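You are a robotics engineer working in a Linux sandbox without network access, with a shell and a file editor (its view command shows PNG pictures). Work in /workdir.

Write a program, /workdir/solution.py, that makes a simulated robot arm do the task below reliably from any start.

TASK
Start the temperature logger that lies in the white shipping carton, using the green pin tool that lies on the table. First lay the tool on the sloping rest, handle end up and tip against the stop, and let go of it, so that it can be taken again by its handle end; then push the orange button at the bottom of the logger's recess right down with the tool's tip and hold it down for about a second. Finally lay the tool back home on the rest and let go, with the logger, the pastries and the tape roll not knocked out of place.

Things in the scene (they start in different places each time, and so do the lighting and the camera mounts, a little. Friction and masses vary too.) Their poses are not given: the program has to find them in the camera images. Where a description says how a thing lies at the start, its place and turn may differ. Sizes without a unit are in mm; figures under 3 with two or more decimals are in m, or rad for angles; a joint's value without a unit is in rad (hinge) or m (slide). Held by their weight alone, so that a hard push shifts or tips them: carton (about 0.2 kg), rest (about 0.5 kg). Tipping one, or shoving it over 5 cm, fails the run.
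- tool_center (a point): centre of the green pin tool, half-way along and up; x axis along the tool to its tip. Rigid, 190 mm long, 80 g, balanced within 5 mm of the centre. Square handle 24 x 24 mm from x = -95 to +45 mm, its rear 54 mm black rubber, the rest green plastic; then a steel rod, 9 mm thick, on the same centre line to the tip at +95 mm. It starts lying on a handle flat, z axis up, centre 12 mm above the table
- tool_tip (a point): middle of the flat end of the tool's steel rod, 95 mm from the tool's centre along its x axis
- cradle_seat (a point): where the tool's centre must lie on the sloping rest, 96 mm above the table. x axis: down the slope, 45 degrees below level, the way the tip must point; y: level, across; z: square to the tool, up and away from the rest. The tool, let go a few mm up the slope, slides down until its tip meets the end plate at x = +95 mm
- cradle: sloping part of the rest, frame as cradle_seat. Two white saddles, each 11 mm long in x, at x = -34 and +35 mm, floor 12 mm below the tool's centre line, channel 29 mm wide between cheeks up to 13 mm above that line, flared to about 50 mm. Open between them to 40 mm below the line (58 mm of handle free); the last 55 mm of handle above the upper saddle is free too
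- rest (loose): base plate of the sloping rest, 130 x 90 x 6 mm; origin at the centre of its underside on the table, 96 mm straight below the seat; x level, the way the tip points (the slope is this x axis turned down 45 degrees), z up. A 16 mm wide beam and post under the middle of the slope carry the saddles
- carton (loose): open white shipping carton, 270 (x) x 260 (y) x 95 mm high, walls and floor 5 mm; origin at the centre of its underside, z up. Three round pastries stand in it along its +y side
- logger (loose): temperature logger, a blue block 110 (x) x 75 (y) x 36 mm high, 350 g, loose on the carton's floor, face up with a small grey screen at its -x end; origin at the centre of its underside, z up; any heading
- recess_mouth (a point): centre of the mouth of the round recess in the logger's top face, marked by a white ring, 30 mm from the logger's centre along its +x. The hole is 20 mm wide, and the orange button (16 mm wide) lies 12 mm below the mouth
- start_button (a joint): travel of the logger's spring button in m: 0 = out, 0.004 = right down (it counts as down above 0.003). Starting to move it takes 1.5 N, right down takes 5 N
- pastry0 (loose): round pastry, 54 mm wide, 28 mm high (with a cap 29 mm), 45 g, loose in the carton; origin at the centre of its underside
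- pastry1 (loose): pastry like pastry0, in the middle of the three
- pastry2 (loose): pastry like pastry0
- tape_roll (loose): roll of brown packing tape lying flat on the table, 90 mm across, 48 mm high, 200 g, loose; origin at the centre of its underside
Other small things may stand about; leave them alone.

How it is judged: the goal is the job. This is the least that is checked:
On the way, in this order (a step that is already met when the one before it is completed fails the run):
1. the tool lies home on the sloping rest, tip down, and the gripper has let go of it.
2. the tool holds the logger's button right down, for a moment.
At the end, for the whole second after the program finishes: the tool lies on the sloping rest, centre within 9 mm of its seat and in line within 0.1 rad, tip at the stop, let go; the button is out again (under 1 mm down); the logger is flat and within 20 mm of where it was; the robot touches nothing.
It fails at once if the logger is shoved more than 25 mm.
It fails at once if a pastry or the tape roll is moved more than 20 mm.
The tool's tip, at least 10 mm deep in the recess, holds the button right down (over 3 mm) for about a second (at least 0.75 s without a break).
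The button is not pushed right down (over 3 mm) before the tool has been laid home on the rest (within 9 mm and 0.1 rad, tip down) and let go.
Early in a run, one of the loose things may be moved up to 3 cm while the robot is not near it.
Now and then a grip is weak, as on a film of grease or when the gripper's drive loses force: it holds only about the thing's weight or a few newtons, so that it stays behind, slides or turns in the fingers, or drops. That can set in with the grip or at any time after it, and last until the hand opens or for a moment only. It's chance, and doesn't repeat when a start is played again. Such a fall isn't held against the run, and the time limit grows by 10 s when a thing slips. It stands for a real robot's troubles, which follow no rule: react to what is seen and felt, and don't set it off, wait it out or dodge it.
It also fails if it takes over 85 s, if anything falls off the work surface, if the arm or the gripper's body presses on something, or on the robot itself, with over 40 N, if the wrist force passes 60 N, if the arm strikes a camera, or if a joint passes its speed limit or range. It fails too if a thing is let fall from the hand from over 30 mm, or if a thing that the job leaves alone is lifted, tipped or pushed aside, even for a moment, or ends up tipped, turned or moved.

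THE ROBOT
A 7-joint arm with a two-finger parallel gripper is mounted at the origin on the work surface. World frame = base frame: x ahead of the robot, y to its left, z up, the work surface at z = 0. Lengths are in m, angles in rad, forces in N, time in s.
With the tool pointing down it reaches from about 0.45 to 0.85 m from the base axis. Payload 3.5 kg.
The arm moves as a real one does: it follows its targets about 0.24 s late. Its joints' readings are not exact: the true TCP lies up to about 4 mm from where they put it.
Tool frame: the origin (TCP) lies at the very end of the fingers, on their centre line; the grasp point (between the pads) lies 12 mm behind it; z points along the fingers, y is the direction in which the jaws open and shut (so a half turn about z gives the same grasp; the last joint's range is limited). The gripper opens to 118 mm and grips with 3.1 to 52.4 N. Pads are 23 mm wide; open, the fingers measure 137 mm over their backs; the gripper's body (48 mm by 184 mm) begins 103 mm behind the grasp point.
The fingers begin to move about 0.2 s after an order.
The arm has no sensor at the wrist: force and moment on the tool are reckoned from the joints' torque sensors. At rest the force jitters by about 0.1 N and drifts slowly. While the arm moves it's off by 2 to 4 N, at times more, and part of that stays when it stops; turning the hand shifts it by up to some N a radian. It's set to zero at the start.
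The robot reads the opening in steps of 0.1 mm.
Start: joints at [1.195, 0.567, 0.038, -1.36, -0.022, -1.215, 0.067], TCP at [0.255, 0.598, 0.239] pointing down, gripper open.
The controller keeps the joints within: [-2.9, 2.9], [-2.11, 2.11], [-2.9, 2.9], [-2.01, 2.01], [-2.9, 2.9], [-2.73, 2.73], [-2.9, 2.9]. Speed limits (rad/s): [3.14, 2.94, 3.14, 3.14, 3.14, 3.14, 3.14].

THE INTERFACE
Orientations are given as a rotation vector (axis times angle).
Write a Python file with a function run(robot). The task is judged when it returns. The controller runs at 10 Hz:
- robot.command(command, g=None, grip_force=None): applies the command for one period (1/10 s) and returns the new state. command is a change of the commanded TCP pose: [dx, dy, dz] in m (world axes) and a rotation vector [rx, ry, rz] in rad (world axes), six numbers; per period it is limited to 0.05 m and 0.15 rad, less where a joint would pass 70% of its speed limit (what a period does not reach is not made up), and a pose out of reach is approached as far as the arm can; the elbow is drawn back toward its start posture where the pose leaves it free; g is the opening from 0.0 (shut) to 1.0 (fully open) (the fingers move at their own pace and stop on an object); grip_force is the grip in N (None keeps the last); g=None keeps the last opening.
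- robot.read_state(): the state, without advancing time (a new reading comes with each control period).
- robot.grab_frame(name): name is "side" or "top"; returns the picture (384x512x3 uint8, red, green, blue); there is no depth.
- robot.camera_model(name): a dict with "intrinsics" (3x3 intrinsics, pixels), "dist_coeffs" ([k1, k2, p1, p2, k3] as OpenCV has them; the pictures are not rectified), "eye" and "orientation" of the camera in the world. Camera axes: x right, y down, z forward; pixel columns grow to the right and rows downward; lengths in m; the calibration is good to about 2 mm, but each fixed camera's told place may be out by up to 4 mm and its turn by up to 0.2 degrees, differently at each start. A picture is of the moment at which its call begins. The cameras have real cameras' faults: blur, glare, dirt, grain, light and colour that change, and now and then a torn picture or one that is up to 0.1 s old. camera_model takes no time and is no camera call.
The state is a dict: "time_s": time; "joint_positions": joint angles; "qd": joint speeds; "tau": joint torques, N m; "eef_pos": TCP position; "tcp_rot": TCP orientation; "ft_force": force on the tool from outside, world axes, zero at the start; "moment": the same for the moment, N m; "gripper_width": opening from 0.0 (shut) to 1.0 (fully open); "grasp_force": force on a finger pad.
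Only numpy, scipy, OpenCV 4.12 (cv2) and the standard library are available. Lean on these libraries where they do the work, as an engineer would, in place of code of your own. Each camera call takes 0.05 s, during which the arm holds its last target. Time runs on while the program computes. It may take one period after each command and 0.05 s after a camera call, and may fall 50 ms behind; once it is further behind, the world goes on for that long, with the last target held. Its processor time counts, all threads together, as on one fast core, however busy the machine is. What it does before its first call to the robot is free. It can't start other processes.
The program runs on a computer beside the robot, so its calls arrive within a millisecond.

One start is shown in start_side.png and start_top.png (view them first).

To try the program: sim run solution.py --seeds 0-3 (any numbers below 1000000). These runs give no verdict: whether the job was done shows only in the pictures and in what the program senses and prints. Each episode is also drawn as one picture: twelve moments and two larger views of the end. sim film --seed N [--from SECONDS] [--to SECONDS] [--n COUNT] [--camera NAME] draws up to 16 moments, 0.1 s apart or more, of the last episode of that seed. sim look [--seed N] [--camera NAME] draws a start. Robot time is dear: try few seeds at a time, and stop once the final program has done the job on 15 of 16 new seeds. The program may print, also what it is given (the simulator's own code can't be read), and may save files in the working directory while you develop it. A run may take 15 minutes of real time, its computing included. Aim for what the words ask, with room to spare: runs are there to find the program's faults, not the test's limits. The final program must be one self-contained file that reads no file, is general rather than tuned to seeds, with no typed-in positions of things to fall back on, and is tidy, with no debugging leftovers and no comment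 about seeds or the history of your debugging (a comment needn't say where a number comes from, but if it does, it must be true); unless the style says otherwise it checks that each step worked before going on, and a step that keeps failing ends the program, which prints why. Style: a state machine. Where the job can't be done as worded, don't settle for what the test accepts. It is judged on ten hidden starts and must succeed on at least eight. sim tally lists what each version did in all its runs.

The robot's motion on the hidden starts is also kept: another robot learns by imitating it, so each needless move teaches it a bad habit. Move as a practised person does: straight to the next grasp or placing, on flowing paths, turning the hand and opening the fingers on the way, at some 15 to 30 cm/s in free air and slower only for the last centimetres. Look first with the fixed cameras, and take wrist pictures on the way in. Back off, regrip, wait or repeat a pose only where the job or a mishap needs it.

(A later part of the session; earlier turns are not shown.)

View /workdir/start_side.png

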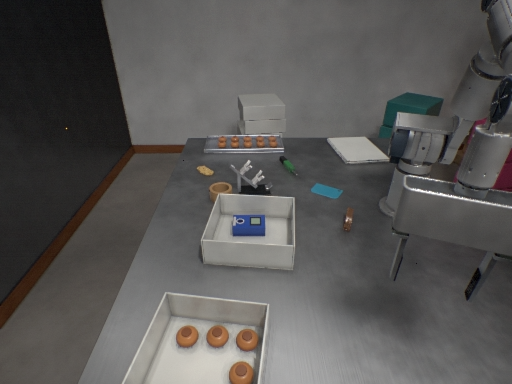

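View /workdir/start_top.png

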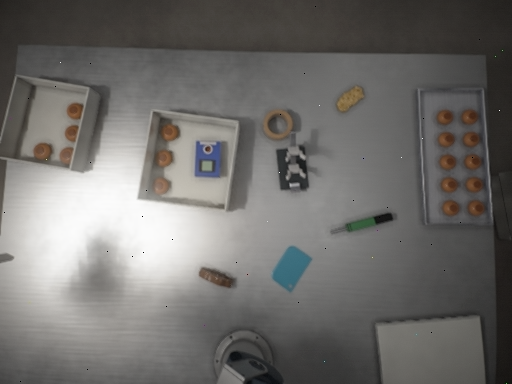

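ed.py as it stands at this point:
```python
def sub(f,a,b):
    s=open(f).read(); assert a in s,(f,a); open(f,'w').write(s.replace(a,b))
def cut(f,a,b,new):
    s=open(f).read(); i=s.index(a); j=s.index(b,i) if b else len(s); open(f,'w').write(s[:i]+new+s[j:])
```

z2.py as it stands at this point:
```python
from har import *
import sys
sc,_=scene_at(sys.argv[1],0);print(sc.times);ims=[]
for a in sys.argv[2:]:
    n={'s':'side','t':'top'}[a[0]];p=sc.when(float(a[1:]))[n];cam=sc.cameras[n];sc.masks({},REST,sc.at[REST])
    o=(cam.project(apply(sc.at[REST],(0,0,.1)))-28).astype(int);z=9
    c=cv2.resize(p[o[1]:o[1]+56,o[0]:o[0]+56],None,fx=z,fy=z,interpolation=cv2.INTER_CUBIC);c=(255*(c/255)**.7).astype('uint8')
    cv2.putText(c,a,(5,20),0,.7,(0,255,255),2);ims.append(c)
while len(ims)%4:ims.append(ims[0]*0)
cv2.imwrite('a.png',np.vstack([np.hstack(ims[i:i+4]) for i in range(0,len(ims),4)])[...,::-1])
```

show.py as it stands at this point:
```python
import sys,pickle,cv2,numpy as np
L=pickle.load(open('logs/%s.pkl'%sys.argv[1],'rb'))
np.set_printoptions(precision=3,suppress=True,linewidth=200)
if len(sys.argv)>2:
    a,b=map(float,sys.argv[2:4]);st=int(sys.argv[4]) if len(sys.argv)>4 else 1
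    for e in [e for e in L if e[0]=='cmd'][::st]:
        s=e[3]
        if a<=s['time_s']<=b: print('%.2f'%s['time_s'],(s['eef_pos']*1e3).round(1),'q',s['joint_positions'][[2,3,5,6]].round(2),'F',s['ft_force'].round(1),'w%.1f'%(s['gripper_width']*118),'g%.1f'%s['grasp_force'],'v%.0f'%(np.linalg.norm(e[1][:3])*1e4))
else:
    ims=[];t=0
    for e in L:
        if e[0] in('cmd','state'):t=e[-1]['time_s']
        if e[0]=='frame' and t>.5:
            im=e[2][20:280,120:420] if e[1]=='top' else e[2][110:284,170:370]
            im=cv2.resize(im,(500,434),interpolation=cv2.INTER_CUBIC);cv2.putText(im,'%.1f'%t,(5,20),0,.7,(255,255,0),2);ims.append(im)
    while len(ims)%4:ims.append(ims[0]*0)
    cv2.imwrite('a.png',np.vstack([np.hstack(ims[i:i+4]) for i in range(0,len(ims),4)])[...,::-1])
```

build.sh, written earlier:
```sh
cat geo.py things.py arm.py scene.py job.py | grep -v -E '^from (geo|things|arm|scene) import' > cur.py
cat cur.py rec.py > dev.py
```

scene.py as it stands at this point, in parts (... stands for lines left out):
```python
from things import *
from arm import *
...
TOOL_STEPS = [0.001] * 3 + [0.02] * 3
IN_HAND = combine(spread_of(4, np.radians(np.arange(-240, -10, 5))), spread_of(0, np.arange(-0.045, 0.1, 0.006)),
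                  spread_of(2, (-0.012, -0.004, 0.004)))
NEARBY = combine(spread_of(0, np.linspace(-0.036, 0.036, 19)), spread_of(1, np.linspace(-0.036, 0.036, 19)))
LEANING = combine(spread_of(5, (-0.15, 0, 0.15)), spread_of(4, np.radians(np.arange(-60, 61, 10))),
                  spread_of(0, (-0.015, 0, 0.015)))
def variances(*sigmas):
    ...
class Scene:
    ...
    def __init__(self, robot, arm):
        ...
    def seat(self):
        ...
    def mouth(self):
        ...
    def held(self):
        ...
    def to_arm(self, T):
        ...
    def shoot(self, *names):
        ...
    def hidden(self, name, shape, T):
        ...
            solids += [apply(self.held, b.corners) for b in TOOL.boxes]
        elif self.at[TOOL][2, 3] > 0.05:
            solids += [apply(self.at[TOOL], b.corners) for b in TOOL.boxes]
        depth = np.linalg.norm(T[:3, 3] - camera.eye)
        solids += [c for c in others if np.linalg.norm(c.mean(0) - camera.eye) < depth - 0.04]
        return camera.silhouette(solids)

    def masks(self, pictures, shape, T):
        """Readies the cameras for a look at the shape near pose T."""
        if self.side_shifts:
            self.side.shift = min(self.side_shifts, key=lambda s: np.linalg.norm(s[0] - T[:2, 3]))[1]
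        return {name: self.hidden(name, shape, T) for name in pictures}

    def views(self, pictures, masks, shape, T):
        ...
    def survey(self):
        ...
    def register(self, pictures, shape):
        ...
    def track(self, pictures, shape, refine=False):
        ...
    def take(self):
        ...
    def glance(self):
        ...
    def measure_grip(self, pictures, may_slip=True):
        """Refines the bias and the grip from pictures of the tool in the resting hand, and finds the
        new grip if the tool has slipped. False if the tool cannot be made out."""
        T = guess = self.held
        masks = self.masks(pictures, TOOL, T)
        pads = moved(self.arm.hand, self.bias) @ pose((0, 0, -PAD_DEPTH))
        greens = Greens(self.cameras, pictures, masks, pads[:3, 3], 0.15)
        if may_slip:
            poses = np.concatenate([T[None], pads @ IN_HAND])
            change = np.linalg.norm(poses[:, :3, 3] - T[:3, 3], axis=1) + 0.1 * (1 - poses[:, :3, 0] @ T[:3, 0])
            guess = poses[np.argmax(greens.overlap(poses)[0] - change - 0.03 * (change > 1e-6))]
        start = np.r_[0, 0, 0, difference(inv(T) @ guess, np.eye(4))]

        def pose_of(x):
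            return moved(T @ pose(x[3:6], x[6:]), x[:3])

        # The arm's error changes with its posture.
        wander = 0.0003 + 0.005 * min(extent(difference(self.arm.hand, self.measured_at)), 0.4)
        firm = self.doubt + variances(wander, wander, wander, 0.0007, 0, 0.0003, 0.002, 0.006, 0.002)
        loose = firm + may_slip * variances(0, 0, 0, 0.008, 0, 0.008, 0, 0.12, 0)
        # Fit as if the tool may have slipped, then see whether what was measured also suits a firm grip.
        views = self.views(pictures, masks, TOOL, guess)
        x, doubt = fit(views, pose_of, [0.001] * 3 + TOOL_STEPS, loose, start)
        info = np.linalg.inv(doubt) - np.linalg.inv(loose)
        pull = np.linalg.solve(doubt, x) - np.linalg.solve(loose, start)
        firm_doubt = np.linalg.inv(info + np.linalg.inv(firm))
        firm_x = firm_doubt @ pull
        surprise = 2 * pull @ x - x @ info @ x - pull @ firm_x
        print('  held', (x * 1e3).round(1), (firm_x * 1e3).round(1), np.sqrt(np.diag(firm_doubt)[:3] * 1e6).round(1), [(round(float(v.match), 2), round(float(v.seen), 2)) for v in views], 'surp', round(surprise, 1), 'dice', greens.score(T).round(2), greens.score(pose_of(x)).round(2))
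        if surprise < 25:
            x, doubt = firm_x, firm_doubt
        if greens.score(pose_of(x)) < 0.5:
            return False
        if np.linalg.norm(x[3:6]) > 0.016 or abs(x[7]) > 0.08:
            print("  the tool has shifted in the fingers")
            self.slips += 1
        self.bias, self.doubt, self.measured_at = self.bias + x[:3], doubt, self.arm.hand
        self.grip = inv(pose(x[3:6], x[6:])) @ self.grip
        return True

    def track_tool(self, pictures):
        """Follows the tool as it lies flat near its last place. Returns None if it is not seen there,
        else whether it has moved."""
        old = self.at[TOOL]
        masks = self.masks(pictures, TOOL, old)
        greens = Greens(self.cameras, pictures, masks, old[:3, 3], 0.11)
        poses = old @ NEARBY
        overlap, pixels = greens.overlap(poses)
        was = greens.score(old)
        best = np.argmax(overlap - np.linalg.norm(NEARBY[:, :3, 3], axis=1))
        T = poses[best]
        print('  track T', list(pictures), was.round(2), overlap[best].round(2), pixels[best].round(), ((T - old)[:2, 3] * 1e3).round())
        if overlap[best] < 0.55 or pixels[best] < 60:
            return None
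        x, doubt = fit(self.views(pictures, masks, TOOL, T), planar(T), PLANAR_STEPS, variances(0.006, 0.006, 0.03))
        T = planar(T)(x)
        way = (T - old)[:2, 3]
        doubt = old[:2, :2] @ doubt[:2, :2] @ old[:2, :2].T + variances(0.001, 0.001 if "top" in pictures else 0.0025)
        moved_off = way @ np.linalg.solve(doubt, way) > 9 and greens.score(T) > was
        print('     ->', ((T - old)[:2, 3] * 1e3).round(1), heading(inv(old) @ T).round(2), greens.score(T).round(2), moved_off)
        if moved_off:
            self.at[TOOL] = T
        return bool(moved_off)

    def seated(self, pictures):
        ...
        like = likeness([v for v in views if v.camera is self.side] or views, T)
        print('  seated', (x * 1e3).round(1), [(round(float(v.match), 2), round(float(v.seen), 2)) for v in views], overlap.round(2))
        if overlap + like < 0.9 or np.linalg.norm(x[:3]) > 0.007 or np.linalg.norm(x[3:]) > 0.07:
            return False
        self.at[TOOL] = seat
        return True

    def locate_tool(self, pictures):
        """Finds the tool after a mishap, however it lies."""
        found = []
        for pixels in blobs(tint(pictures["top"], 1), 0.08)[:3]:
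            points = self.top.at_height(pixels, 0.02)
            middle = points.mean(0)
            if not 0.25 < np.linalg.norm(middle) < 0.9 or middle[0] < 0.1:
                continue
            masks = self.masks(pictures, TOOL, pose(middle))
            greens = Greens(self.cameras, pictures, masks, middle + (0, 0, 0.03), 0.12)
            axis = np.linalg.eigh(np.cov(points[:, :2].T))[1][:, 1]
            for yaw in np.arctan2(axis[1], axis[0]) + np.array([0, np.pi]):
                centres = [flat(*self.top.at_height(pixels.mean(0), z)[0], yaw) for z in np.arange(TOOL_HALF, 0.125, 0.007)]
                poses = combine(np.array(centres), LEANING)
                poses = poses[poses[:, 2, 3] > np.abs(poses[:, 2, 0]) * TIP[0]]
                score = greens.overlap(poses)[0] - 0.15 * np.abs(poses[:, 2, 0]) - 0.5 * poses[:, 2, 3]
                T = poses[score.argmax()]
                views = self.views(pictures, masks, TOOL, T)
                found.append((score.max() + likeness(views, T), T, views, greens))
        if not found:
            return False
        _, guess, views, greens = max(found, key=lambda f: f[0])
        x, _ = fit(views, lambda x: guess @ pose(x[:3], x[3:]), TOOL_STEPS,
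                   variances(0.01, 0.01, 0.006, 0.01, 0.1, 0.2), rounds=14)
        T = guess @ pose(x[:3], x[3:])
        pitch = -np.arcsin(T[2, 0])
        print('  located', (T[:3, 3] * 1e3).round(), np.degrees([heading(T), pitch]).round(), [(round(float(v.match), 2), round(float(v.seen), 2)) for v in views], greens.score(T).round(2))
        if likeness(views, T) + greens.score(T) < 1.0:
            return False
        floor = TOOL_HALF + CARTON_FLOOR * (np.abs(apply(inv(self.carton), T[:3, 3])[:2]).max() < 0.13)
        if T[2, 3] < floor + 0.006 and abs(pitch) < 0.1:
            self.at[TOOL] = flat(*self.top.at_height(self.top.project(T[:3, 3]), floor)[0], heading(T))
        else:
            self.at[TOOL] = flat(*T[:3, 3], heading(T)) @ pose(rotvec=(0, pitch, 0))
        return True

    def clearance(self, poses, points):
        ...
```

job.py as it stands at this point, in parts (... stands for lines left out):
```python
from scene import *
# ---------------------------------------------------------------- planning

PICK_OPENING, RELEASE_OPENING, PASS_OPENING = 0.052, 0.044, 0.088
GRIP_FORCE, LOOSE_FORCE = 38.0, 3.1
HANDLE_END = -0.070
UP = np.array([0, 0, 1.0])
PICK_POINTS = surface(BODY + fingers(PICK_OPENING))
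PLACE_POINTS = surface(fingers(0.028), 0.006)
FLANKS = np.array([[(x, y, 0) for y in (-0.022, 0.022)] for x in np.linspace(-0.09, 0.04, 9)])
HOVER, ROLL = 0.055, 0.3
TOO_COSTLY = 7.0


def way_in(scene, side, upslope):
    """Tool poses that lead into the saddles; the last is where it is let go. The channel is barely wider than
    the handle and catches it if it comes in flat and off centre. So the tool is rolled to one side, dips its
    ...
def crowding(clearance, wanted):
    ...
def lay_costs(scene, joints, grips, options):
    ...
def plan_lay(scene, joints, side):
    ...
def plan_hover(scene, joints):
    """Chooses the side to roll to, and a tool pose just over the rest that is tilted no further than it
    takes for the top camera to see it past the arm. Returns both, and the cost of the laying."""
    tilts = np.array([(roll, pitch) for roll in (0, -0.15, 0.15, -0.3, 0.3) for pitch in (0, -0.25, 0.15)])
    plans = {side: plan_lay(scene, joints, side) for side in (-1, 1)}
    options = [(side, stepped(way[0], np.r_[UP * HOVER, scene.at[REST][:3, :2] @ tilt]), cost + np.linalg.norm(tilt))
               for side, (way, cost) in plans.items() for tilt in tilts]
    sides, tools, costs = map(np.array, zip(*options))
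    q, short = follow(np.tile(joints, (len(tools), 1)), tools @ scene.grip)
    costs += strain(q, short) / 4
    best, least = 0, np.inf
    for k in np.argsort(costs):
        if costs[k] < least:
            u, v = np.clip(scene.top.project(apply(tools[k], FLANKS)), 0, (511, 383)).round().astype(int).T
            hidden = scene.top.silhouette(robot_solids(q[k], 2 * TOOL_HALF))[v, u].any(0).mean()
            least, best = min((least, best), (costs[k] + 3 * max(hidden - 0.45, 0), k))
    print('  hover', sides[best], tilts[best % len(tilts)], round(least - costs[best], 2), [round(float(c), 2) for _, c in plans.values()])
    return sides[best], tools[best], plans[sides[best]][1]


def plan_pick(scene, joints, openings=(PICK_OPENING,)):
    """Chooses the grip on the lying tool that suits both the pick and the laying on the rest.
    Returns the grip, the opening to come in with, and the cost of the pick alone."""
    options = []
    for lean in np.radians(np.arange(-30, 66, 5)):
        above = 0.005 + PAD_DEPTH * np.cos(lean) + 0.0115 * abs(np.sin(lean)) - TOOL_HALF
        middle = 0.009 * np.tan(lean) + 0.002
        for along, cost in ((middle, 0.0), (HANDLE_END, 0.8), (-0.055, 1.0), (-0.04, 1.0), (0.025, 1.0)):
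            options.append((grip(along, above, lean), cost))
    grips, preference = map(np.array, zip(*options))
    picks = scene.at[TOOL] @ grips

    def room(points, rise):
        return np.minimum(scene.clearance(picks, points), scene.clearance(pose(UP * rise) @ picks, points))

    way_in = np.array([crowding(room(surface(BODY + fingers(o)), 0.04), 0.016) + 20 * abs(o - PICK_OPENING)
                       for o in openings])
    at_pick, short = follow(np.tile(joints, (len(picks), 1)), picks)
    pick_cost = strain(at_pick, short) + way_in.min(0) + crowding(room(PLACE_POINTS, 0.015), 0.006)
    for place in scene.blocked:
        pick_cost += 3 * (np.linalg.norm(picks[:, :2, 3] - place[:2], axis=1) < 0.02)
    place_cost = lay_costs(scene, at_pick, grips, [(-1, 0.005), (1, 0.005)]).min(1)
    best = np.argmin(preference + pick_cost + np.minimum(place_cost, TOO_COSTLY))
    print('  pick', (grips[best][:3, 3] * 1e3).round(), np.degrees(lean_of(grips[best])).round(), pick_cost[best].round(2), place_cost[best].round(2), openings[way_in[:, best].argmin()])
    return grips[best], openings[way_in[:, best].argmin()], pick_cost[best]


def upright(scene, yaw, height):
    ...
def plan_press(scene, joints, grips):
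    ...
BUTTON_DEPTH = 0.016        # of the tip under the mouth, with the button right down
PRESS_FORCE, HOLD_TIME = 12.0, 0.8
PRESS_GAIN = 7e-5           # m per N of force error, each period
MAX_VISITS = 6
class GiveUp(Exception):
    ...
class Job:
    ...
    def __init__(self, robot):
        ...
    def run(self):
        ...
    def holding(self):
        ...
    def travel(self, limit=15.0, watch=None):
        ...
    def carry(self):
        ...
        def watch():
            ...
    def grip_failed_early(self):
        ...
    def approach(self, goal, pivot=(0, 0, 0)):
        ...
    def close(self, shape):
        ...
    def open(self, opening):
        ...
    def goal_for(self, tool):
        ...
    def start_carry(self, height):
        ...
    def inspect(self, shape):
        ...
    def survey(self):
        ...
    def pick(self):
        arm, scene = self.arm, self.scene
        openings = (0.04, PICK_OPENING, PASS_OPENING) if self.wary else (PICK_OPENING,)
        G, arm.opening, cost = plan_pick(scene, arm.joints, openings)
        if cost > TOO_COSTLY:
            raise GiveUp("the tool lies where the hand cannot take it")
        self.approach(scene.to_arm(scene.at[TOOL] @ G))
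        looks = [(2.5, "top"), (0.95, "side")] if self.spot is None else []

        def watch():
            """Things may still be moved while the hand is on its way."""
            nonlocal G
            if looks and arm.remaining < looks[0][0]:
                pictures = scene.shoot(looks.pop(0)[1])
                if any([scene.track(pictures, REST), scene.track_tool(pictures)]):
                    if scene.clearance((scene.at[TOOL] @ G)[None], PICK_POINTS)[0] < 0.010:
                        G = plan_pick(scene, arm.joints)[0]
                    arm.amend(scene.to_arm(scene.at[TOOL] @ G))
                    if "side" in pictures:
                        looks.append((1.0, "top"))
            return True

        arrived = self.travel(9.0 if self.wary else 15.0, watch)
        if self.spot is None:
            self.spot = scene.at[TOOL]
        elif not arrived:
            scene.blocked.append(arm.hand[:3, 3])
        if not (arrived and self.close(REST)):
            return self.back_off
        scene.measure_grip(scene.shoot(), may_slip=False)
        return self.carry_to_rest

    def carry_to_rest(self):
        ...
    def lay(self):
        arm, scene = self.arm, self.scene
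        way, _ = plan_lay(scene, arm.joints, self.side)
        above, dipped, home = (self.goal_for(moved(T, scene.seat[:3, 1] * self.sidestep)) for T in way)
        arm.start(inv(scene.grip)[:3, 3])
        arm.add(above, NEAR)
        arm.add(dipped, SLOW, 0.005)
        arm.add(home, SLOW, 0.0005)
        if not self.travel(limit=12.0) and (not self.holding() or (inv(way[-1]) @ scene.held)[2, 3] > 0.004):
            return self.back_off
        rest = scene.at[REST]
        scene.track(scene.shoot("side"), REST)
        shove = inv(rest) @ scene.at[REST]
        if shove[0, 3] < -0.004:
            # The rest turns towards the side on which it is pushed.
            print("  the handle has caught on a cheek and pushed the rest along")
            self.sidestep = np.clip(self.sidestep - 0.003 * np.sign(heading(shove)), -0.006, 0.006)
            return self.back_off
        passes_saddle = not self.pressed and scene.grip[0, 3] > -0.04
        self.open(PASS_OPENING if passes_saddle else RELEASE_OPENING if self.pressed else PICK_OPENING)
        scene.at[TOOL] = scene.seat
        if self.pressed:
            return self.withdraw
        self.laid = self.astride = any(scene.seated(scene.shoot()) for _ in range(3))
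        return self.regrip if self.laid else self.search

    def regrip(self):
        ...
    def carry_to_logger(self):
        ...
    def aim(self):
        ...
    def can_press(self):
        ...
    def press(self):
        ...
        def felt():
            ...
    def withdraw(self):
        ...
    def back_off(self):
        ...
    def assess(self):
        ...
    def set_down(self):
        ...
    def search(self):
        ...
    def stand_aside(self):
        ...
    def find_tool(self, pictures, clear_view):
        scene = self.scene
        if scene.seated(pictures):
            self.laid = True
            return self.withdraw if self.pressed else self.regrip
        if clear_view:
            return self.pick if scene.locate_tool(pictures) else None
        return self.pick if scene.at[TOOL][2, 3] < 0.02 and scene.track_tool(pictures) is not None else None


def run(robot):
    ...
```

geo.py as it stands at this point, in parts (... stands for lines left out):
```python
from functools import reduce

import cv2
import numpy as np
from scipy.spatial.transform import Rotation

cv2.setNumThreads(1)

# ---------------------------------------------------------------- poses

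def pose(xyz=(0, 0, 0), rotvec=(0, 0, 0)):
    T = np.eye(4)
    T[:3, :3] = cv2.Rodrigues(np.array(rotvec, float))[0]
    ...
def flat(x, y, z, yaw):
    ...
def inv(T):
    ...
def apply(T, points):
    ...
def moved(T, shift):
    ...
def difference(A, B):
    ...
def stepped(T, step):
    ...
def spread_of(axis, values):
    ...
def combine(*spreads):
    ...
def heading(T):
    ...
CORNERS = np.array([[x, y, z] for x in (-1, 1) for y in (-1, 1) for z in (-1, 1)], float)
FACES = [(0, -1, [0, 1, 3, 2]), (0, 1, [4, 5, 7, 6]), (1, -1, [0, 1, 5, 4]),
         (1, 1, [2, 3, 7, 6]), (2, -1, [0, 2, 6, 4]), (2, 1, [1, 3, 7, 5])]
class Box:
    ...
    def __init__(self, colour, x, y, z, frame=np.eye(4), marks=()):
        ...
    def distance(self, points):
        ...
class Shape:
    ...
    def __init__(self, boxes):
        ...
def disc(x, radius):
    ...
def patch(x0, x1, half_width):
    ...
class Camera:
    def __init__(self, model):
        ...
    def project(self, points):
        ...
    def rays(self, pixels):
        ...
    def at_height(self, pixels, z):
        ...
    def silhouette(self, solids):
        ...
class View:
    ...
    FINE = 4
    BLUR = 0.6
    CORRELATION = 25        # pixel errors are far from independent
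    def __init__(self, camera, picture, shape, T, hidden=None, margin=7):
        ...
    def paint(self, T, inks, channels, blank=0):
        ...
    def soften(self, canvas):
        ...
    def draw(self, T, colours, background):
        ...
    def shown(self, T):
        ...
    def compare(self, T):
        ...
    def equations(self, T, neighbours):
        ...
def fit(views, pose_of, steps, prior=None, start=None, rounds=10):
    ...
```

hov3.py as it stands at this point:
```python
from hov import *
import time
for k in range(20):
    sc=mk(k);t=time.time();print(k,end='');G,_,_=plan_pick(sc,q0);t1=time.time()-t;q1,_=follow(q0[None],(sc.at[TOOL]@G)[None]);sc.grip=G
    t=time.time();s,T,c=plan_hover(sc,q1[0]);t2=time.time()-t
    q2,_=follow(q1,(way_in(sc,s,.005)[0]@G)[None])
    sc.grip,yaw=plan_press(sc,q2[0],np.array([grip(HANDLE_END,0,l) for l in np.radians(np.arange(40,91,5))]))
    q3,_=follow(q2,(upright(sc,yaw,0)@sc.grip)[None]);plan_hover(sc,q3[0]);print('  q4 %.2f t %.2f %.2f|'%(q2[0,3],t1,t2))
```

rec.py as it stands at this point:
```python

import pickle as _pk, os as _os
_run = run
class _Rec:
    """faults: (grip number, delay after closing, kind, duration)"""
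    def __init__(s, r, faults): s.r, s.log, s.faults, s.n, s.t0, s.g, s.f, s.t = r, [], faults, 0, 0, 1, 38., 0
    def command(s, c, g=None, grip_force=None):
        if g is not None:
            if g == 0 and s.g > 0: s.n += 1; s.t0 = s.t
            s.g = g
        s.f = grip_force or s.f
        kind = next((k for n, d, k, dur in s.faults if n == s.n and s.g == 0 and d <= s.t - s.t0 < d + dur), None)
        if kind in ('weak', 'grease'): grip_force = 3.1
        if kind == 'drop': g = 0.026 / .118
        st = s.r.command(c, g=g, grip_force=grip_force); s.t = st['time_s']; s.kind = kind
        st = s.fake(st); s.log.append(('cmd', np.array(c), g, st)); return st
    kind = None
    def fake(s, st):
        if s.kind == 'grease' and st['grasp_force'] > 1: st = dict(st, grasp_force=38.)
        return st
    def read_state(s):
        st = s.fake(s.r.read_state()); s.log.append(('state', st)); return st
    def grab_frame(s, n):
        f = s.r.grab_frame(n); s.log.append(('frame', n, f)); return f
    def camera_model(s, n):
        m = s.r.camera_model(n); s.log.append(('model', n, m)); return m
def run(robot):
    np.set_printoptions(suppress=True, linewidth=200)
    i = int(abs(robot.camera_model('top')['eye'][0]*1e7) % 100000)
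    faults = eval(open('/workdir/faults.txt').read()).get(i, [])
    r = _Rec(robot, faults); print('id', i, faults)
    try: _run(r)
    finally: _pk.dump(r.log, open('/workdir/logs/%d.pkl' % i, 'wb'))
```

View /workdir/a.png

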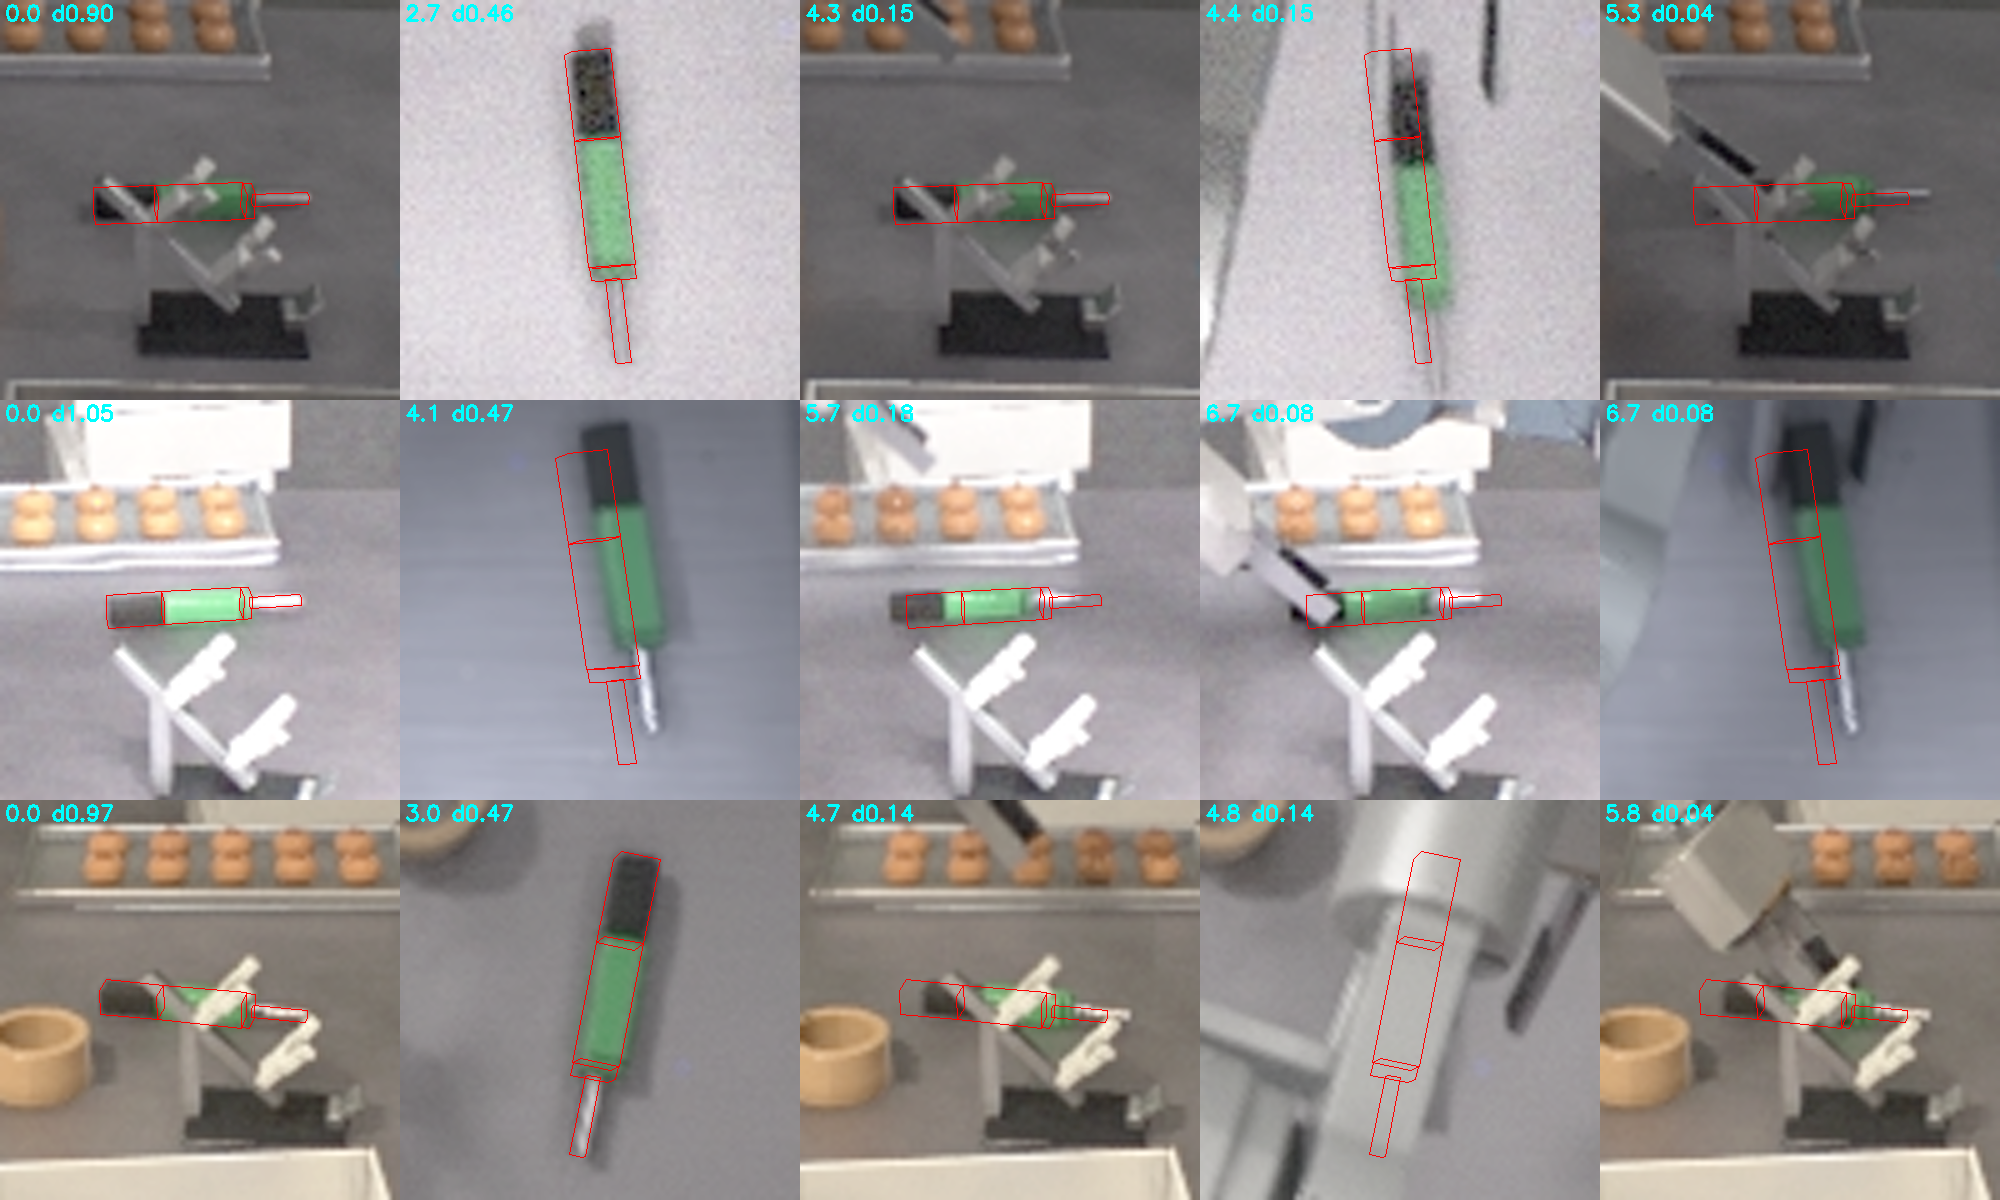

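```bash
cd /workdir && export OPENBLAS_NUM_THREADS=1 && python - <<'E'
from ed import *
sub('scene.py','''    def masks(self''','''    def screened(self, tool, joints, opening):
        """Share of the tool's handle that the robot, so posed, would hide from the top camera."""
        u, v = np.clip(self.top.project(apply(tool, FLANKS)), 0, (511, 383)).round().astype(int).T
        return self.top.silhouette(robot_solids(joints, opening))[v, u].any(0).mean()

    def masks(self''')
fl='FLANKS = np.array([[(x, y, 0) for y in (-0.022, 0.022)] for x in np.linspace(-0.09, 0.04, 9)])\n'
sub('job.py',fl,'')
sub('scene.py','IN_HAND = ',fl+'IN_HAND = ')
cut('job.py','            u, v = np.clip(scene.top.project(apply(tools[k]','            least, best = min','            hidden = scene.screened(tools[k], q[k], 2 * TOOL_HALF)\n')
sub('job.py','''PICK_OPENING, RELEASE_OPENING, PASS_OPENING = 0.052, 0.044, 0.088''','''NARROW, MEDIUM, WIDE, WIDEST = 0.044, 0.056, 0.078, 0.088       # openings of the jaws''')
sub('job.py','PICK_POINTS = surface(BODY + fingers(PICK_OPENING))\n','')
sub('job.py','def plan_pick(scene, joints, openings=(PICK_OPENING,)):','def plan_pick(scene, joints, openings):')
sub('job.py','''    way_in = np.array([crowding(room(surface(BODY + fingers(o)), 0.04), 0.016) + 20 * abs(o - PICK_OPENING)
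                       for o in openings])''','''    entry = np.array([crowding(room(surface(BODY + fingers(o)), 0.04), 0.016) + 0.3 * k for k, o in enumerate(openings)])''')
sub('job.py','way_in.min(0)','entry.min(0)');sub('job.py','way_in[:, best]','entry[:, best]')
sub('job.py','''        openings = (0.04, PICK_OPENING, PASS_OPENING) if self.wary else (PICK_OPENING,)
''','''        openings = (NARROW, MEDIUM, WIDEST) if self.wary else (WIDE,)
''')
cut('job.py','        looks = [(2.5','        arrived = self.travel(9.0','''        looks = [] if self.wary else [2.4, 0.8]

        def watch():
            """Things may still be moved while the hand is on its way."""
            nonlocal G
            if looks and arm.remaining < looks[0]:
                looks.pop(0)
                pictures = scene.shoot("top" if scene.screened(scene.at[TOOL], arm.joints, arm.width) < 0.5 else "side")
                if any([scene.track(pictures, REST), scene.track_tool(pictures)]):
                    if scene.clearance((scene.at[TOOL] @ G)[None], surface(BODY + fingers(WIDE)))[0] < 0.008:
                        G, arm.opening, _ = plan_pick(scene, arm.joints, (WIDE, MEDIUM))
                    arm.amend(scene.to_arm(scene.at[TOOL] @ G))
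            return True

''')
sub('job.py','PASS_OPENING if passes_saddle else RELEASE_OPENING if self.pressed else PICK_OPENING','WIDEST if passes_saddle else NARROW if self.pressed else MEDIUM')
sub('job.py','PICK_OPENING','MEDIUM')
sub('scene.py','0.001 if "top" in pictures else 0.0025','0.001 if "top" in pictures else 0.0035')
sub('scene.py','''        if surprise < 25:
            x, doubt = firm_x, firm_doubt
''','''        slipped = expit((surprise - 16) / 3)
        x, doubt = firm_x + slipped * (x - firm_x), firm_doubt + slipped * (doubt - firm_doubt)
''')
sub('geo.py','import Rotation\n','import Rotation\nfrom scipy.special import expit\n')
sub('scene.py','''    def locate_tool(self, pictures):
        """Finds the tool after a mishap, however it lies."""''','''    def locate_tool(self, pictures, screened):
        """Finds the tool after a mishap, however it lies, if no more than that share of it is screened."""''')
sub('scene.py','if likeness(views, T) + greens.score(T) < 1.0:','if likeness(views, T) + greens.score(T) < 1.0 or self.screened(T, self.arm.joints, self.arm.width) > screened:')
cut('job.py','        if clear_view:','def run(','''        if not clear_view and scene.at[TOOL][2, 3] < 0.02 and scene.track_tool(pictures) is not None:
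            return self.pick
        return self.pick if scene.locate_tool(pictures, 0.5 if clear_view else 0.0) else None


''')
sub('hov3.py','plan_pick(sc,q0)','plan_pick(sc,q0,(WIDE,))')
sub('rec.py',"        if kind == 'drop': g = 0.026 / .118\n","        if kind == 'drop': g = 0.03 / .118\n        if kind == 'limp': g = 0.0236 / .118; grip_force = 3.1\n")
sub('rec.py',"s.kind == 'grease' and","s.kind in ('grease', 'limp') and")
E
sh build.sh; python hov3.py | tr -d '\n' | tr '|' '\n' | cut -c1-95
cat > faults.txt <<'E'
{95719:[(2,2.9,'drop',1)], 85244:[(2,1.2,'limp',99)], 11139:[(1,4.0,'drop',1)]}
E
sim run dev.py --seeds 9,11,12 | grep -v -E 'shifts|drawn'
```

```text
0  pick [-63.   0.  -0.] 35.0 0.19 0.48 0.078  hover 1 [-0.1 -0.2] 0.0 [12.35, 0.48]  press 70.
1  pick [-62.   0.   0.] 40.0 0.26 1.03 0.078  hover 1 [-0.3 -0.2] 0.0 [26.15, 1.03]  press 90.
2  pick [15.  0. -0.] 35.0 0.0 0.0 0.078  hover 1 [-0.1  0. ] 0.0 [0.63, 0.0]  press 75.0 -80.0
3  pick [17.  0.  0.] 40.0 0.4 0.32 0.078  hover 1 [-0.1  0. ] 0.0 [0.69, 0.32]  press 70.0 -60
4  pick [17.  0.  0.] 40.0 0.0 0.21 0.078  hover -1 [0.1 0. ] 0.0 [0.21, 0.4]  press 70.0 -40.0
5  pick [-62.   0.   1.] 45.0 0.28 0.2 0.078  hover -1 [0. 0.] 0.0 [0.2, 0.21]  press 75.0 -40.
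6  pick [-61.   0.   2.] 50.0 0.0 0.0 0.078  hover -1 [0. 0.] 0.0 [0.06, 0.0]  press 70.0 -60.0
7  pick [-60.   0.   2.] 55.0 0.17 0.16 0.078  hover 1 [0. 0.] 0.0 [0.47, 0.16]  press 70.0 -80
8  pick [15.  0. -0.] 35.0 0.0 0.0 0.078  hover 1 [-0.1  0. ] 0.0 [0.0, 0.0]  press 65.0 -60.0 
9  pick [15.  0. -0.] 35.0 0.0 0.01 0.078  hover 1 [-0.1  0. ] 0.0 [0.68, 0.01]  press 65.0 -60
10  pick [17.  0.  0.] 40.0 0.0 0.99 0.078  hover 1 [0. 0.] 0.0 [47.75, 0.99]  press 70.0 -60.0
11  pick [19.  0.  1.] 45.0 0.0 0.63 0.078  hover 1 [-0.3  0.1] 0.0 [0.94, 0.63]  press 65.0 -6
12  pick [15.  0. -0.] 35.0 0.0 0.0 0.078  hover 1 [0. 0.] 0.0 [0.08, 0.0]  press 60.0 -100.0 0
13  pick [17.  0.  0.] 40.0 0.0 0.43 0.078  hover 1 [-0.1  0. ] 0.0 [1.36, 0.43]  press 45.0 -8
14  pick [-59.   0.   3.] 65.0 0.0 0.0 0.078  hover 1 [-0.1  0. ] 0.0 [0.01, 0.0]  press 70.0 -
15  pick [15.  0. -0.] 35.0 0.0 0.0 0.078  hover 1 [-0.1  0. ] 0.0 [0.49, 0.0]  press 65.0 -60.
16  pick [-65.   0.  -2.] 25.0 0.0 0.0 0.078  hover 1 [ 0.  -0.2] 0.0 [0.0, 0.0]  press 50.0 -8
17  pick [-62.   0.   1.] 45.0 0.0 0.01 0.078  hover -1 [0. 0.] 0.0 [0.13, 0.01]  press 60.0 -4
18  pick [22.  0.  2.] 50.0 0.49 2.54 0.078  hover 1 [-0.1  0. ] 0.0 [13.31, 2.15]  press 65.0 
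19  pick [19.  0.  1.] 45.0 0.01 0.81 0.078  hover 1 [-0.1  0. ] 0.0 [2.0, 0.81]  press 80.0 -6
seed 9: ran (51.05 s, 2.9 s of it while the program computed)
  peaks (forces smoothed over 0.04 s; joint_speed as a share of its limit): {'wrist_N': 22.98, 'joint_speed': 0.4}
  printed:
    id 95719 [(2, 2.9, 'drop', 1)]
      0.0 s  survey
      0.2 s  pick
      pick [15.  0. -0.] 35.0 0.0 0.01 0.078
      track T ['top'] 0.71 0.95 511.0 [-11.  17.]
         -> [-12.9  19.2] 0.01 0.93 True
      track T ['side'] 0.92 0.94 189.0 [ 3. -3.]
         -> [1.  0.8] -0.02 0.92 False
      track R ['side', 'top'] 0.92 0.92 [ 0.  -0.1] 0.001 False
      held [ 1.5  2.1 -1.4  0.5 -0.  -0.2  0.   0.6 -0.3] [ 1.5  2.1 -1.4  0.5 -0.  -0.2  0.   0.6 -0.3] [1.6 2.5 3.8] [(0.85, 0.59)] surp 0.8 dice 0.89 0.84
      6.4 s  carry_to_rest
      hover 1 [-0.15  0.  ] 0.0 [0.83, 0.02]
      held [ -0.1  -2.1  -2.4  -5.2  -0.    2.6   0.4 -19.5   1. ] [ 0.2 -2.5 -0.9 -3.4  0.   1.   0.4 -8.   0.4] [0.8 0.6 1.2] [(0.81, 0.72), (0.72, 0.49)] surp 10.0 dice 0.88 0.86
     10.0 s  lay
      seated [  3.2   0.5   1.4  -0.3 -12.8  -2.9] [(0.88, 0.39)] 0.84
     12.4 s  regrip
      press 65.0 -60.0 0.33
      track L ['side', 'top'] 0.88 0.88 [-0.  0.] 0.001 False
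     14.3 s  carry_to_logger
     17.5 s  aim
      held [   1.1    1.6   -1.1   28.5   -0.1   31.2   -0.3 -231.4   -0.9] [-11.1  10.7  -6.6  23.4   0.3  10.2  -1.2 -37.6   7.7] [1.1 1.5 1.5] [(0.48, 0.94), (-0.35, 0.2)] surp 329.6 dice 0.0 0.07
      held [   0.6    0.3    0.2   25.    -0.    31.2   -0.1 -185.     0.1] [-10.9   9.8  -3.2  20.1   0.4  10.4  -0.2 -25.9   7.4] [1.  1.3 1.4] [(0.49, 0.9), (-0.28, 0.25)] surp 297.1 dice 0.0 0.1
      held [   0.7    0.6   -0.1   24.7   -0.    31.4   -0.1 -196.8    0.3] [-11.1  10.   -5.8  18.4   0.4  10.5  -0.3 -29.    8.8] [1.  1.5 1.6] [(0.49, 0.91), (-0.33, 0.2)] surp 297.0 dice 0.0 0.11
     18.0 s  search
      seated [-2.7 -0.6 -0.2  0.   2.4  2.7] [(-0.23, 0.89)] 0.0
      located [588. 300.  10.] [-136.    2.] [(0.61, 0.32), (0.02, 0.22)] 0.56
     18.6 s  stand_aside
      track R ['side'] 0.92 0.92 [-0.5 -0. ] 0.002 False
      seated [ -3.3  -1.2  -1.2   0.  -31.    8.1] [(0.46, 0.46), (-0.21, 0.89)] 0.0
      located [568. 316.  44.] [-50.  -0.] [(0.64, 0.47), (0.87, 1.0)] 0.87
     21.8 s  pick
      pick [15.  0. -0.] 35.0 0.0 0.01 0.044
      track R ['side', 'top'] 0.93 0.93 [-0.1  0.2] -0.001 False
      held [ 3.2  1.4  0.5  1.4  0.1  0.2 -0.3 -1.8  0.8] [ 3.2  1.4  0.5  1.4  0.1  0.2 -0.3 -1.8  0.8] [1.2 1.3 2.3] [(0.65, 0.31)] surp 2.4 dice 0.84 0.86
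     28.6 s  carry_to_rest
      hover 1 [-0.15  0.  ] 0.0 [0.66, 0.0]
      glance [0.65 0.62 0.46] [168. 170. 177.]
      held [ -1.3   0.3   2.3  -2.6  -0.    0.2   0.3 -34.6   1.5] [ -1.    0.3   2.5  -2.3  -0.1  -0.3   0.4 -22.1   1.4] [0.8 0.6 1. ] [(0.83, 0.71), (0.75, 0.51)] surp 8.5 dice 0.84 0.85
     32.8 s  lay
      seated [ -0.2  -0.4   1.7  -1.4 -20.7   1.6] [(0.91, 0.42), (0.84, 0.26)] 0.87
     35.0 s  regrip
      press 65.0 -60.0 0.33
      track L ['side', 'top'] 0.87 0.88 [-0.5  0.7] -0.007 False
     36.9 s  carry_to_logger
     40.3 s  aim
      held [-0.   0.7  0.3 -0.9  0.  -0.2  0.3  9.7  1.5] [ 0.1  0.5  0.4 -0.7  0.  -0.1  0.3  4.7  1.2] [0.5 1.1 1.2] [(0.77, 0.64), (0.55, 0.26)] surp 0.8 dice 0.89 0.89
     40.4 s  press
      contact [  1.2  -0.4 -14.1] [-0.7  0.   8.7]
      track R ['top'] 0.87 0.91 [0.3 1.9] 0.002 False
      hold [15, 16, 17, 19, 20, 20] [  2.6  -0.8 -14.5]
     43.7 s  carry_to_rest
      hover -1 [0. 0.] 0.0 [0.0, 0.0]
      held [  0.   -1.8   0.5   0.   -0.1   0.6  -0.1 -22.1  -0.3] [-0.  -1.7  0.7  0.  -0.1  0.3 -0.  -8.5 -0.2] [0.6 0.5 0.9] [(0.86, 0.64), (0.85, 0.53)] surp 3.0 dice 0.91 0.92
     46.8 s  lay
     48.7 s  withdraw
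      seated [-1.1 -3.2  1.9 -0.5 -2.2 -1.8] [(0.82, 0.42), (0.86, 0.81)] 0.88
seed 11: ran (29.18 s, 1.08 s of it while the program computed)
  peaks (forces smoothed over 0.04 s; joint_speed as a share of its limit): {'wrist_N': 23.13, 'joint_speed': 0.41}
  printed:
    id 85244 [(2, 1.2, 'limp', 99)]
      0.0 s  survey
      0.2 s  pick
      pick [19.  0.  1.] 45.0 0.0 0.62 0.078
      track T ['top'] 0.1 0.94 519.0 [  8. -24.]
         -> [  5.2 -21. ] 0.0 0.86 True
      track T ['side'] 0.89 0.91 202.0 [ 2. -5.]
         -> [-0.2  0.6] -0.02 0.89 False
      track R ['side', 'top'] 0.77 0.75 [-0.   0.3] 0.009 False
      held [-0.4  1.1 -0.4  0.5 -0.  -0.   0.1 -0.5 -0.2] [-0.4  1.1 -0.4  0.5 -0.  -0.   0.1 -0.5 -0.2] [2.  2.4 3.8] [(0.8, 0.65)] surp 0.2 dice 0.89 0.88
      6.2 s  carry_to_rest
      hover 1 [-0.3  0. ] 0.0 [0.84, 0.5]
      held [  2.   -2.3  -0.7   1.1  -0.    6.2   0.6 -23.7  -0.2] [  1.4  -2.6  -0.6   1.   -0.    5.    0.8 -13.4  -0.1] [0.7 0.8 1.2] [(0.75, 0.72), (0.75, 0.44)] surp 9.5 dice 0.72 0.82
      track R ['side'] 0.8 0.8 [-0.4  1.1] -0.002 False
      9.4 s  lay
      seated [  2.4   0.4   2.2  -0.6 -10.4  -2.1] [(0.85, 0.41)] 0.88
     11.9 s  regrip
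      press 65.0 -60.0 0.33
      track L ['side', 'top'] 0.85 0.85 [ 0.1 -0.1] -0.005 False
     13.5 s  carry_to_logger
     13.7 s  assess
      the grip is weak: putting the tool back
     14.0 s  search
      seated [ 0.4  0.5  0.9 -0.6  3.2 -3. ] [(0.51, 0.24)] 0.89
     14.5 s  regrip
      press 65.0 -60.0 0.33
      track L ['side', 'top'] 0.84 0.84 [0.1 0.1] -0.002 False
     15.2 s  carry_to_logger
     18.5 s  aim
      held [ -0.2  -1.   -0.1  -9.7  -0.    1.4   0.4 -16.1   0.4] [-0.4 -1.   0.3 -7.5  0.   0.6  0.5 -2.1  1. ] [0.5 1.2 1.5] [(0.82, 0.55), (0.75, 0.22)] surp 5.6 dice 0.83 0.86
     18.6 s  press
      contact [  0.9  -0.5 -12.9] [-3.1  1.2 11.1]
      track R ['top'] 0.83 0.82 [1.  0.2] -0.009 False
      hold [17, 18, 18, 19, 20, 21, 22] [  1.4  -1.  -13.2]
     21.9 s  carry_to_rest
      hover -1 [0. 0.] 0.0 [0.0, 0.0]
      held [ 0.3  0.  -0.9  3.8 -0.   1.7  0.5 -2.3  0.6] [-0.3  0.3  0.1  3.7 -0.   0.6  0.3  1.5  0.7] [0.6 0.6 0.9] [(0.44, 0.65), (0.93, 0.58)] surp 7.2 dice 0.84 0.88
     24.9 s  lay
     26.9 s  withdraw
      seated [-3.  -1.5  2.2 -5.1  5.2 -4.9] [(0.71, 0.49), (0.89, 0.72)] 0.88
seed 12: ran (17.97 s, 2.27 s of it while the program computed)
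  peaks (forces smoothed over 0.04 s; joint_speed as a share of its limit): {'wrist_N': 18.4, 'joint_speed': 0.28}
  printed:
    id 11139 [(1, 4.0, 'drop', 1)]
      0.0 s  survey
      0.2 s  pick
      pick [15.  0. -0.] 35.0 0.0 0.0 0.078
      track T ['top'] 0.54 0.93 475.0 [23.  7.]
         -> [20.5  8.6] 0.0 0.92 True
      track R ['side'] 0.41 0.56 [29.6 -0.7] 0.002 False
      track T ['side'] 0.84 0.85 180.0 [-1.  4.]
         -> [0.7 1.3] -0.01 0.84 False
      track R ['side'] 0.5 0.5 [0.  0.2] 0.002 False
      held [-1.5  3.2 -0.4 -2.9 -0.1 -0.  -0.  -1.6 -0.5] [-1.5  3.2 -0.4 -2.9 -0.1 -0.  -0.  -1.6 -0.5] [1.6 0.6 3.7] [(0.65, 0.47), (0.57, 0.25)] surp 1.1 dice 0.81 0.83
      6.7 s  carry_to_rest
      hover 1 [0. 0.] 0.0 [0.21, 0.1]
      held [ 1.7 -1.1  0.3  3.4  0.1  1.4  1.8 14.4  0.5] [ 1.5 -1.1 -0.6  2.3  0.   1.8  1.7  8.6  0.1] [1.  0.5 1.3] [(0.66, 0.73), (0.49, 0.47)] surp 5.3 dice 0.8 0.82
      track R ['side'] 0.11 0.52 [-21.8   2.5] -0.01 False
      9.6 s  lay
      track R ['side'] 0.18 0.28 [-2.8  7.5] 0.064 False
      seated [-1.7  0.4  1.5 -0.2  4.1 -0.7] [(-0.69, 0.41), (-0.49, 0.5)] 0.04
      seated [-1.8 -0.6  0.9 -0.5 -3.7 -4.7] [(-0.63, 0.42), (-0.5, 0.5)] 0.05
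      seated [-0.9  0.3  1.2 -0.2  7.2 -0.2] [(-0.61, 0.41), (-0.48, 0.5)] 0.06
     12.4 s  search
      seated [-1.7 -0.1  1.2  0.   9.7 -3.2] [(-0.66, 0.42), (-0.49, 0.5)] 0.07
      located [ 600. -204.   51.] [150.   1.] [(0.02, 0.56), (0.61, 0.28)] 0.72
     12.7 s  stand_aside
      track R ['side'] 0.26 0.23 [ 2.1 -0. ] 0.023 False
      seated [-3.2 -0.   0.9 -0.1 19.   1.7] [(-0.57, 0.49), (-0.34, 0.84)] 0.32
      located [ 613. -188.   38.] [-167.    5.] [(-0.1, 0.61), (0.75, 0.52)] 0.73
     16.0 s  pick
      pick [ 4.  0. -6.] 5.0 7.5 0.26 0.088
    Giving up: the tool lies where the hand cannot take it
3 run
```

```bash
cd /workdir && export OPENBLAS_NUM_THREADS=1 && python z2.py 11139 s0 s5.2 s6.6 s9.4 s12 s15.7 t0 t15.7; python show.py 85244 13.0 14.2; ls -t pics | head -3
```

View /workdir/a.png

```text
  shifts [array([-0.58, -0.48]), array([-1.04, -0.34]), array([-1.47, -0.36])]
[('t', 0.0), ('t', 0.0), ('t', 0.0), ('s', 0.0), ('t', 3.5), ('s', 5.1), ('s', 6.1), ('t', 6.1), ('s', 6.6), ('t', 6.6), ('s', 7.2), ('s', 7.7), ('s', 8.3), ('s', 9.5), ('t', 9.5), ('s', 11.3), ('s', 11.9), ('t', 11.9), ('s', 12.0), ('t', 12.0), ('s', 12.2), ('t', 12.2), ('s', 12.6), ('t', 12.6), ('s', 15.9), ('t', 15.9)]
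13.02 [590.5 -33.8 131.8] q [-0.01 -1.32 -1.38 -0.02] F [-0.2  1.7  1.4] w88.0 g0.0 v0
13.28 [591.3 -35.9 136.2] q [-0.01 -1.3  -1.4  -0.  ] F [-1.4  1.5  0.4] w61.0 g0.0 v0
13.38 [591.4 -34.8 136.3] q [-0.   -1.3  -1.41  0.  ] F [-1.1  0.5 -0.1] w38.1 g0.0 v0
13.47 [591.4 -33.9 136.2] q [ 0.   -1.3  -1.41  0.  ] F [0.1 0.7 0.7] w23.7 g38.0 v0
13.57 [591.4 -33.2 136.2] q [ 0.   -1.3  -1.41  0.  ] F [-0.9 -0.4  1.5] w23.7 g38.0 v50
13.68 [591.1 -32.8 136.5] q [ 0.01 -1.3  -1.41  0.  ] F [-0.3  0.2 -0.6] w24.0 g9.0 v152
13.78 [590.4 -33.1 140.2] q [ 0.01 -1.29 -1.42  0.01] F [-0.4  1.9 -1.1] w24.0 g1.4 v39
13.88 [591.2 -33.9 146.3] q [ 0.01 -1.29 -1.43  0.01] F [ 0.3  1.9 -0.6] w24.1 g1.4 v123
13.97 [591.6 -34.4 147.4] q [ 0.02 -1.29 -1.43  0.01] F [ 0.5  1.6 -0.8] w24.1 g1.4 v39
14.07 [593.6 -34.7 146.5] q [ 0.02 -1.29 -1.43  0.01] F [0.5 0.8 2.7] w24.1 g1.4 v0
14.18 [593.6 -34.8 143.4] q [ 0.02 -1.29 -1.42  0.01] F [0.4 1.8 3. ] w24.2 g1.4 v0
film_45_12.png
film_45_11.png
film_45_9.png
```

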